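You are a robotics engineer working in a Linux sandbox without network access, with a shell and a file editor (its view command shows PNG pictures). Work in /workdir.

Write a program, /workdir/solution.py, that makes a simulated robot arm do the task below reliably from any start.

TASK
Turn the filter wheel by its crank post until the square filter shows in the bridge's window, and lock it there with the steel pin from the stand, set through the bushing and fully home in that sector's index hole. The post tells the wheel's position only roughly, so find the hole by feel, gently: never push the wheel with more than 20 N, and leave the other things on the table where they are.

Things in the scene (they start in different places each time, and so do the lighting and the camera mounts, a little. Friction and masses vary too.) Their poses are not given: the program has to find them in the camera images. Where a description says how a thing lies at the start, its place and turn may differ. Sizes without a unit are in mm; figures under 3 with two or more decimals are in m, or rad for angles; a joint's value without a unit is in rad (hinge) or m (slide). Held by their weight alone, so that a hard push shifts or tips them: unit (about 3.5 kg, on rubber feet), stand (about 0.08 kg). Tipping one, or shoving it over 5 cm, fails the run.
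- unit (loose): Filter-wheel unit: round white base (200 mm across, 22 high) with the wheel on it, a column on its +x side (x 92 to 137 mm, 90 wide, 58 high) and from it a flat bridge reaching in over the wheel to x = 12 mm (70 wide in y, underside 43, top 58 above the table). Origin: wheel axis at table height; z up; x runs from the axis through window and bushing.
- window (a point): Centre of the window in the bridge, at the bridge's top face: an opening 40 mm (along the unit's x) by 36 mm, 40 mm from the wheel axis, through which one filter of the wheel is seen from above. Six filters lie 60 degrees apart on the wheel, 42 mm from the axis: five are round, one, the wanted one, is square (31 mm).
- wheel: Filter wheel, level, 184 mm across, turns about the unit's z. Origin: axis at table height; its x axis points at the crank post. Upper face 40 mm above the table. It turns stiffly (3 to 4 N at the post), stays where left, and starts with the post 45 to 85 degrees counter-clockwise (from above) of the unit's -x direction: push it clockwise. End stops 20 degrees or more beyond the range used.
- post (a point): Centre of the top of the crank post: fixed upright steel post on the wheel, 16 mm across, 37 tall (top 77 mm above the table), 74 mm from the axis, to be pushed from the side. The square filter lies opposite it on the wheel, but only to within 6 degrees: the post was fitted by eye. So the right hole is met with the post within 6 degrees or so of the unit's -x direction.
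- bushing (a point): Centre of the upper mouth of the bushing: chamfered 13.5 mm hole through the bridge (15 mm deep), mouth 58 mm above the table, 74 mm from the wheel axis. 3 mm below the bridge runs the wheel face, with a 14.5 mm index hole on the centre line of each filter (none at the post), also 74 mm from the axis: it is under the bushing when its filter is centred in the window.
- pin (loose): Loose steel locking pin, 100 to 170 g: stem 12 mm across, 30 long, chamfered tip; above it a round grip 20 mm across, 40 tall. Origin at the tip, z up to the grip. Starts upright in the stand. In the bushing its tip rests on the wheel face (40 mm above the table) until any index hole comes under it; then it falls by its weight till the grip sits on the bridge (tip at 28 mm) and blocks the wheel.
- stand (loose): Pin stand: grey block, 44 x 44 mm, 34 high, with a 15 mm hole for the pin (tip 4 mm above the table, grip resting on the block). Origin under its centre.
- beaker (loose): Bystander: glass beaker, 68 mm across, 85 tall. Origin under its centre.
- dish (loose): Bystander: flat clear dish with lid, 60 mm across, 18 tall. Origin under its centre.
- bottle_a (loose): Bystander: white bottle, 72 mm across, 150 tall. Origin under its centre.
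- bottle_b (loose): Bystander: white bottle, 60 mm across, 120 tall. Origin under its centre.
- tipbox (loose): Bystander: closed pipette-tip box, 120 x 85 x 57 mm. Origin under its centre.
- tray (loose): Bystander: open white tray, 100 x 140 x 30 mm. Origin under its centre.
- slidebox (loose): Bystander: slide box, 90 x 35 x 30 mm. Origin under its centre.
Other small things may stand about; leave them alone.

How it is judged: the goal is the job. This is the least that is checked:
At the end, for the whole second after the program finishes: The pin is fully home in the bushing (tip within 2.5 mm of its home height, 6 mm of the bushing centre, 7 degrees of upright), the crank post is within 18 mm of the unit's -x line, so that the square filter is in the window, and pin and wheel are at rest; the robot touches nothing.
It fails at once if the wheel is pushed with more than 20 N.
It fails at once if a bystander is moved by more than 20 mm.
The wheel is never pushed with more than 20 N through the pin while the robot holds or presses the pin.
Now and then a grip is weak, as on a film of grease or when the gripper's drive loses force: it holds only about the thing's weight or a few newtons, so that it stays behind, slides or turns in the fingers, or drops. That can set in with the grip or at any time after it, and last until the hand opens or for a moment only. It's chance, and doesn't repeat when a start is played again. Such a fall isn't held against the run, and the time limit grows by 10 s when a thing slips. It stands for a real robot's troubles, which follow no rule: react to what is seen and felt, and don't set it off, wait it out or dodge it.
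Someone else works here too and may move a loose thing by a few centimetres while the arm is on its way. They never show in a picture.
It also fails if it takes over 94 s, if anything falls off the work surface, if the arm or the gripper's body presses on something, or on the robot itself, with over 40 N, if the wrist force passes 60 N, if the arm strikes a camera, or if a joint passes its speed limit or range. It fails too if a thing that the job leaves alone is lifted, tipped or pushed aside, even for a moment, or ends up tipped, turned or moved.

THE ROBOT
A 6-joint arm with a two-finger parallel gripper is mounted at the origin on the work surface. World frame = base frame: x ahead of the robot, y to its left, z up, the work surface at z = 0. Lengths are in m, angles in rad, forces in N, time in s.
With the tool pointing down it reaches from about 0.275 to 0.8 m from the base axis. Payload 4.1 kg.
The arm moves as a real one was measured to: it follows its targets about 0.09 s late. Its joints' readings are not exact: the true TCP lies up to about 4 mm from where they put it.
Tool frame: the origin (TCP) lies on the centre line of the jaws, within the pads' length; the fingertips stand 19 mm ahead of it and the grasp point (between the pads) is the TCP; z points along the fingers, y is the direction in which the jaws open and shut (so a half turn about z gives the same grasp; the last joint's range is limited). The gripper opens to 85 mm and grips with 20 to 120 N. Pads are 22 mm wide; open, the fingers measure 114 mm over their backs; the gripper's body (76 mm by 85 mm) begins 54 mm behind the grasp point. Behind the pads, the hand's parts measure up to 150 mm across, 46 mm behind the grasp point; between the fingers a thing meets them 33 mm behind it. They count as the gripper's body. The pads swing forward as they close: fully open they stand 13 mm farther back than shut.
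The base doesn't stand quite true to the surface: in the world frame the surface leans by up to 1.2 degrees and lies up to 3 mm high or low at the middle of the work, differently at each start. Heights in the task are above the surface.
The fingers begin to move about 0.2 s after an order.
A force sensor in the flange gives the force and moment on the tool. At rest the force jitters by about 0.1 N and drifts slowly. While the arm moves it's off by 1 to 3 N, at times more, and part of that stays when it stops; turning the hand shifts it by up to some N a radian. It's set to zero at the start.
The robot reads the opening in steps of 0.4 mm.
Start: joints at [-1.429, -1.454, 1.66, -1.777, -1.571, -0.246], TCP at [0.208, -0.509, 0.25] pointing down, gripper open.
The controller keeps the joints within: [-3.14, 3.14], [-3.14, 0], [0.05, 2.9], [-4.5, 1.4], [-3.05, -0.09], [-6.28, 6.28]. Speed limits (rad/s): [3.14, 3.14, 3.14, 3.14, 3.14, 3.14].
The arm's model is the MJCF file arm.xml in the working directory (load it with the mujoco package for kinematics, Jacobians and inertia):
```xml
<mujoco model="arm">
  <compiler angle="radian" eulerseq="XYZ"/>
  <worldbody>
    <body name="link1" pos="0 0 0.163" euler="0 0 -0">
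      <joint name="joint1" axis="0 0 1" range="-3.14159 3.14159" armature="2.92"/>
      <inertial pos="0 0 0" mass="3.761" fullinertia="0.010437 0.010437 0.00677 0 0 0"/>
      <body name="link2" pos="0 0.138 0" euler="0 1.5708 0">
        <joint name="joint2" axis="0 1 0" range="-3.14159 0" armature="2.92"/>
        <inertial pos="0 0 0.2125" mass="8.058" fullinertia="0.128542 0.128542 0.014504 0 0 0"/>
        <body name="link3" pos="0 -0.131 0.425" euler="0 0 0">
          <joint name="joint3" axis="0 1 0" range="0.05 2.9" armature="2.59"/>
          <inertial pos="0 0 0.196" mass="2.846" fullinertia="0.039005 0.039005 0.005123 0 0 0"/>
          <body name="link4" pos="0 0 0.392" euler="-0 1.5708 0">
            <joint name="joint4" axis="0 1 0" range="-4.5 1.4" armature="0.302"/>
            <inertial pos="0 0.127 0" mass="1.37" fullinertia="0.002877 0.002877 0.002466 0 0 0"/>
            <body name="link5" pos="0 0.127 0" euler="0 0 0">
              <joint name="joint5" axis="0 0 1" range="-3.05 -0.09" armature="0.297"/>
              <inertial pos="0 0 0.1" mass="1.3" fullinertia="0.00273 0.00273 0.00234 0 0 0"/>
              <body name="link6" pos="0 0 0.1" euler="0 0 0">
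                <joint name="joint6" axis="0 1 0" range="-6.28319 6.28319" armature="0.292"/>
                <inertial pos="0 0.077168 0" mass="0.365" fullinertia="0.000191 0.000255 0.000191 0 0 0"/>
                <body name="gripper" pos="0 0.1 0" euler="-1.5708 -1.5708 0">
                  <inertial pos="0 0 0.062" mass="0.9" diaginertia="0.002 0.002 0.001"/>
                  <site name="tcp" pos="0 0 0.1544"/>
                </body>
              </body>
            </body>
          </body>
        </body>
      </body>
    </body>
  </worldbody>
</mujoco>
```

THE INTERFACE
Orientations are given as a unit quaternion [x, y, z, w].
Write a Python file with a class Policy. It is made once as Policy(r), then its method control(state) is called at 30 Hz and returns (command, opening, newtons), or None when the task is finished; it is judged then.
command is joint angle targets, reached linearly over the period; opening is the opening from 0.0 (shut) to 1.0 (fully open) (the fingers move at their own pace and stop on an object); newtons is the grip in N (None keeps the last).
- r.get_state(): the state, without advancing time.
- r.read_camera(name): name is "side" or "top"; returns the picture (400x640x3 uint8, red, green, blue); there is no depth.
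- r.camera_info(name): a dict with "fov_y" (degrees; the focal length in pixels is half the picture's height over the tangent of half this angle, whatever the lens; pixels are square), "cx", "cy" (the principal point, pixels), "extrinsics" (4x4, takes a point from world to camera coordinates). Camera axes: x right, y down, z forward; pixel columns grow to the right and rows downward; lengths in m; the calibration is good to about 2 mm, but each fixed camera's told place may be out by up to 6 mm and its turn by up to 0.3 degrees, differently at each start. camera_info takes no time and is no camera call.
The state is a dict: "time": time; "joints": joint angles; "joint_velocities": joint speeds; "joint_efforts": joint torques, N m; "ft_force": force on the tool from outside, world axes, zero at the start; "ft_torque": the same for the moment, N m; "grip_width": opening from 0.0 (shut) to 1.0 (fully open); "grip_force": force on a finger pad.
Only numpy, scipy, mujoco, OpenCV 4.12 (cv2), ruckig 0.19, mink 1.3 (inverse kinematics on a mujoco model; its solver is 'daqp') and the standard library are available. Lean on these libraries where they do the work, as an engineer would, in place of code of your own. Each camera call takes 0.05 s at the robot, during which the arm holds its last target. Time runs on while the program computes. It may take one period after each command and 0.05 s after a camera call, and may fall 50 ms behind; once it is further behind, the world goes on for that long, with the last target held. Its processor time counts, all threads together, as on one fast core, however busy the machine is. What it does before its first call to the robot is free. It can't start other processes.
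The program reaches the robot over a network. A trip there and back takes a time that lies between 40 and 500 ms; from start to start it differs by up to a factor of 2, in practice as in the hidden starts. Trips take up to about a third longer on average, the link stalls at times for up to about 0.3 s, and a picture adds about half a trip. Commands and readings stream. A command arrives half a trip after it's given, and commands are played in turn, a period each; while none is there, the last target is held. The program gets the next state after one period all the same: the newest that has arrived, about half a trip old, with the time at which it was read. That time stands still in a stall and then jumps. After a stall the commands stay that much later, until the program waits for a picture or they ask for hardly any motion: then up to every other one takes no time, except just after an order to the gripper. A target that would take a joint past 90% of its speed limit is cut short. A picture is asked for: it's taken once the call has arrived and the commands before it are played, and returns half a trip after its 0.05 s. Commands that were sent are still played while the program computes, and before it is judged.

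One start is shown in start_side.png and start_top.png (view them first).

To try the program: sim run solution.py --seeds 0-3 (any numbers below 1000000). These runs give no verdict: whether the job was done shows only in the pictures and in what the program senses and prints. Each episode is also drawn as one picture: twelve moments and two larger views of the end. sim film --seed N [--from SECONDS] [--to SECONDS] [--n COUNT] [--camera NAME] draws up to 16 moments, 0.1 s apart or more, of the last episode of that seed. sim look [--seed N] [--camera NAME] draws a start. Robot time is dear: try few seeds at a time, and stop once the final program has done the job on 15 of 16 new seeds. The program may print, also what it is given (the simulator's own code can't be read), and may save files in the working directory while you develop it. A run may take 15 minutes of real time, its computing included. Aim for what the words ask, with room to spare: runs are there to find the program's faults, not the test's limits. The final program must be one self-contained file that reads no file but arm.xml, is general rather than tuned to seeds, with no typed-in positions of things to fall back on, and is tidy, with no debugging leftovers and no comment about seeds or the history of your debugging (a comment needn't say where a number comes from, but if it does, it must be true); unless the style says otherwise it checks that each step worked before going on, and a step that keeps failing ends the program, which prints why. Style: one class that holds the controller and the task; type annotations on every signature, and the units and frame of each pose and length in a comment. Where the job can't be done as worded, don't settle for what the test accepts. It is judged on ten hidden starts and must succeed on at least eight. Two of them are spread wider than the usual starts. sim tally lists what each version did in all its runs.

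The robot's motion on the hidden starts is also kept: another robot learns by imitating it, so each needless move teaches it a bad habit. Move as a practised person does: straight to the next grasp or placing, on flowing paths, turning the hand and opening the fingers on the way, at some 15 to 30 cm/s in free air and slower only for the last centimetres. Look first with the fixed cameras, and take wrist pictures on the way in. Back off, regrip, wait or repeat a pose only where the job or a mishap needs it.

View /workdir/start_side.png

View /workdir/start_top.png

```bash
cd /workdir; ls -la; sim --help; sim run --help; sim look --help; sim film --help; nproc; python -V
```

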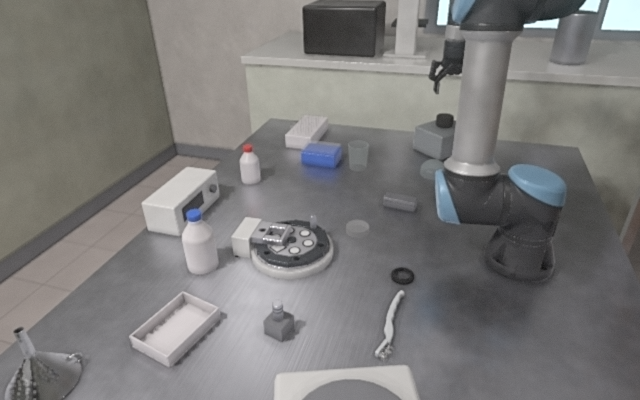

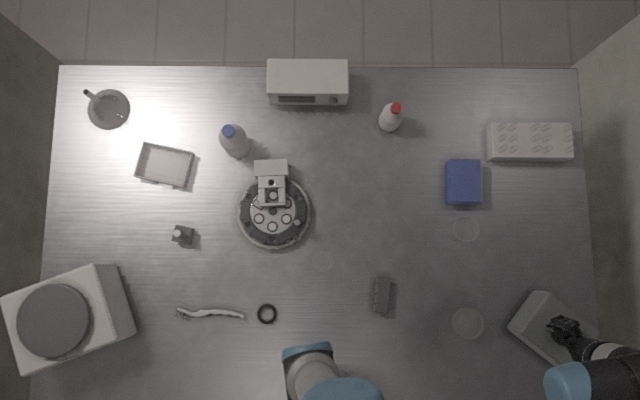

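```text
total 608
drwxr-xr-x  3 agent agent   4096 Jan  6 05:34 .
drwxr-xr-x 23 root  root    4096 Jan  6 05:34 ..
-rw-r--r--  1 agent agent   1908 Jan  1  1970 arm.xml
drwxr-xr-x  2 agent agent   4096 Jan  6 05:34 pics
-rw-r--r--  1 agent agent 307809 Jan  1  1970 start_side.png
-rw-r--r--  1 agent agent 294103 Jan  1  1970 start_top.png
usage: sim [-h] {run,look,film,tally} ...

positional arguments:
  {run,look,film,tally}

options:
  -h, --help            show this help message and exit
usage: sim run [-h] [--seeds SEEDS] [--film] program

positional arguments:
  program

options:
  -h, --help     show this help message and exit
  --seeds SEEDS
  --film
usage: sim look [-h] [--seed SEED] [--camera CAMERA]

options:
  -h, --help       show this help message and exit
  --seed SEED
  --camera CAMERA
usage: sim film [-h] [--seed SEED] [--from START] [--to STOP] [--n N]
                [--camera CAMERA]

options:
  -h, --help       show this help message and exit
  --seed SEED
  --from START
  --to STOP
  --n N
  --camera CAMERA
4
Python 3.13.15
```

```bash
cd /workdir; mkdir -p data; cat > probe.py <<'E'
import numpy as np, pickle, time, os, glob
class Policy:
    def __init__(s,r):
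        s.r=r; d={}
        print(r.get_state())
        for c in ('top','side'):
            d[c]=r.read_camera(c); d[c+'_i']=r.camera_info(c); print(d[c+'_i'], r.get_state()['time'])
        d['top2']=r.read_camera('top')
        n=len(glob.glob('data/s*.pkl'))
        pickle.dump(d,open(f'data/s{n:03d}.pkl','wb')); print(n)
    def control(s,st): return None
E
sim run probe.py --seeds 0-1; ls data pics; sim tally
```

```bash
cd /workdir; time sim look --seed 5; ls pics; python -c "import matplotlib"
```

```text
seed 0: ran (2.05 s)
  peaks (forces smoothed over 0.04 s; joint_speed as a share of its limit): {'wrist_N': 0.04, 'joint_speed': 0.0}
  printed:
    {'time': 0.0, 'joints': array([-1.429104, -1.4535  ,  1.660008, -1.777296, -1.5708  , -0.24612 ]), 'joint_velocities': array([ 1.10557560e-03, -7.56248682e-05, -1.21724064e-03, -6.03534456e-04,
           -1.51558772e-04, -3.75846486e-04]), 'joint_efforts': array([-2.01206670e-01, -2.75344870e+01, -2.27213907e+01, -2.53682961e+00,
           -5.38180652e-03,  1.40152725e-03]), 'ft_force': array([0., 0., 0.]), 'ft_torque': array([-3.41937220e-05, -4.81116592e-04,  2.91032430e-04]), 'grip_force': 0.0, 'grip_width': 0.9987470725995317}
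    {'fov_y': 48.72895783908998, 'cx': 315.75534393710507, 'cy': 203.5671400634564, 'extrinsics': array([[-0.00732897, -0.99993099, -0.00918149, -0.0150713 ],
           [-0.99074896,  0.0085053 , -0.13544062,  0.5385071 ],
           [ 0.13550937,  0.00810391, -0.99074292,  1.14560611],
           [ 0.        ,  0.        ,  0.        ,  1.        ]])} 0.1833
    {'fov_y': 48.47285310273618, 'cx': 315.7631468676431, 'cy': 193.84265494678667, 'extrinsics': array([[-0.94104438, -0.33800819,  0.01363564,  0.49554655],
           [-0.18143888,  0.47030094, -0.86365326,  0.16840873],
           [ 0.28550902, -0.81521009, -0.50390188,  1.0175244 ],
           [ 0.        ,  0.        ,  0.        ,  1.        ]])} 0.4333
    1
seed 1: ran (2.0 s)
  peaks (forces smoothed over 0.04 s; joint_speed as a share of its limit): {'wrist_N': 0.02, 'joint_speed': 0.0}
  printed:
    {'time': 0.0, 'joints': array([-1.429104, -1.4535  ,  1.659996, -1.777308, -1.5708  , -0.246096]), 'joint_velocities': array([-0.00064246, -0.00027758, -0.00119568,  0.0004417 ,  0.00031976,
            0.00152716]), 'joint_efforts': array([ 4.56877409e-01, -2.79152578e+01, -2.26598400e+01, -2.52006838e+00,
            2.73659068e-02,  3.18355051e-03]), 'ft_force': array([0., 0., 0.]), 'ft_torque': array([0.00557641, 0.0037174 , 0.00210125]), 'grip_force': 0.0, 'grip_width': 0.9987470725995317}
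    {'fov_y': 48.72895783908998, 'cx': 315.75534393710507, 'cy': 203.5671400634564, 'extrinsics': array([[-2.00355372e-02, -9.99796886e-01, -2.18243581e-03,
             6.73765179e-03],
           [-9.91525244e-01,  2.01499319e-02, -1.28342003e-01,
             5.35132749e-01],
           [ 1.28359911e-01, -4.07460788e-04, -9.91727567e-01,
             1.16971139e+00],
           [ 0.00000000e+00,  0.00000000e+00,  0.00000000e+00,
             1.00000000e+00]])} 0.175
    {'fov_y': 48.47285310273618, 'cx': 315.7631468676431, 'cy': 193.84265494678667, 'extrinsics': array([[-0.94928343, -0.31440951, -0.00276307,  0.50295034],
           [-0.1567518 ,  0.48085542, -0.8626743 ,  0.14848455],
           [ 0.27256164, -0.8184893 , -0.50575234,  1.0425295 ],
           [ 0.        ,  0.        ,  0.        ,  1.        ]])} 0.4083
    0
2 run
data:
s000.pkl
s001.pkl

pics:
version 1, probe.py: 2 runs, on seeds 0-1; peak wrist force 0 N, highest fall 0 mm, largest shift of a thing to be left alone 0 mm
The program as it stands hasn't run.
```

```text
picture: /workdir/pics/look_1.png
look_1.png

real	0m2.095s
user	0m0.024s
sys	0m0.008s
Traceback (most recent call last):
  File "<string>", line 1, in <module>
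    import matplotlib
ModuleNotFoundError: No module named 'matplotlib'
```

View /workdir/pics/look_1.png

```bash
cd /workdir; cat > crop.py <<'E'
import pickle,cv2,numpy as np
for n in (0,1):
    d=pickle.load(open(f'data/s{n:03d}.pkl','rb'))
    cv2.imwrite(f'pics/full{n}.png',cv2.resize(np.vstack([d['top'],d['side']]),None,fx=1.5,fy=1.5,interpolation=cv2.INTER_CUBIC)[...,::-1])
    print(np.std(d['top'].astype(float)-d['top2']))
a=cv2.imread('start_top.png');b=cv2.imread('start_side.png')
cv2.imwrite('pics/z.png',np.vstack([cv2.resize(x,None,fx=7,fy=7,interpolation=cv2.INTER_CUBIC) for x in (a[150:260,160:330],b[205:345,200:370])]))
E
python crop.py; python -c "import cv2;print(cv2.imread('pics/look_1.png').shape)"
```

View /workdir/pics/z.png

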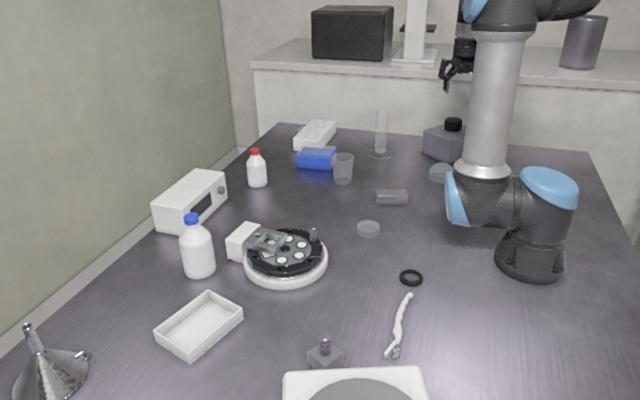

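```text
1.968936569029967
2.264203915550778
(400, 640, 3)
```

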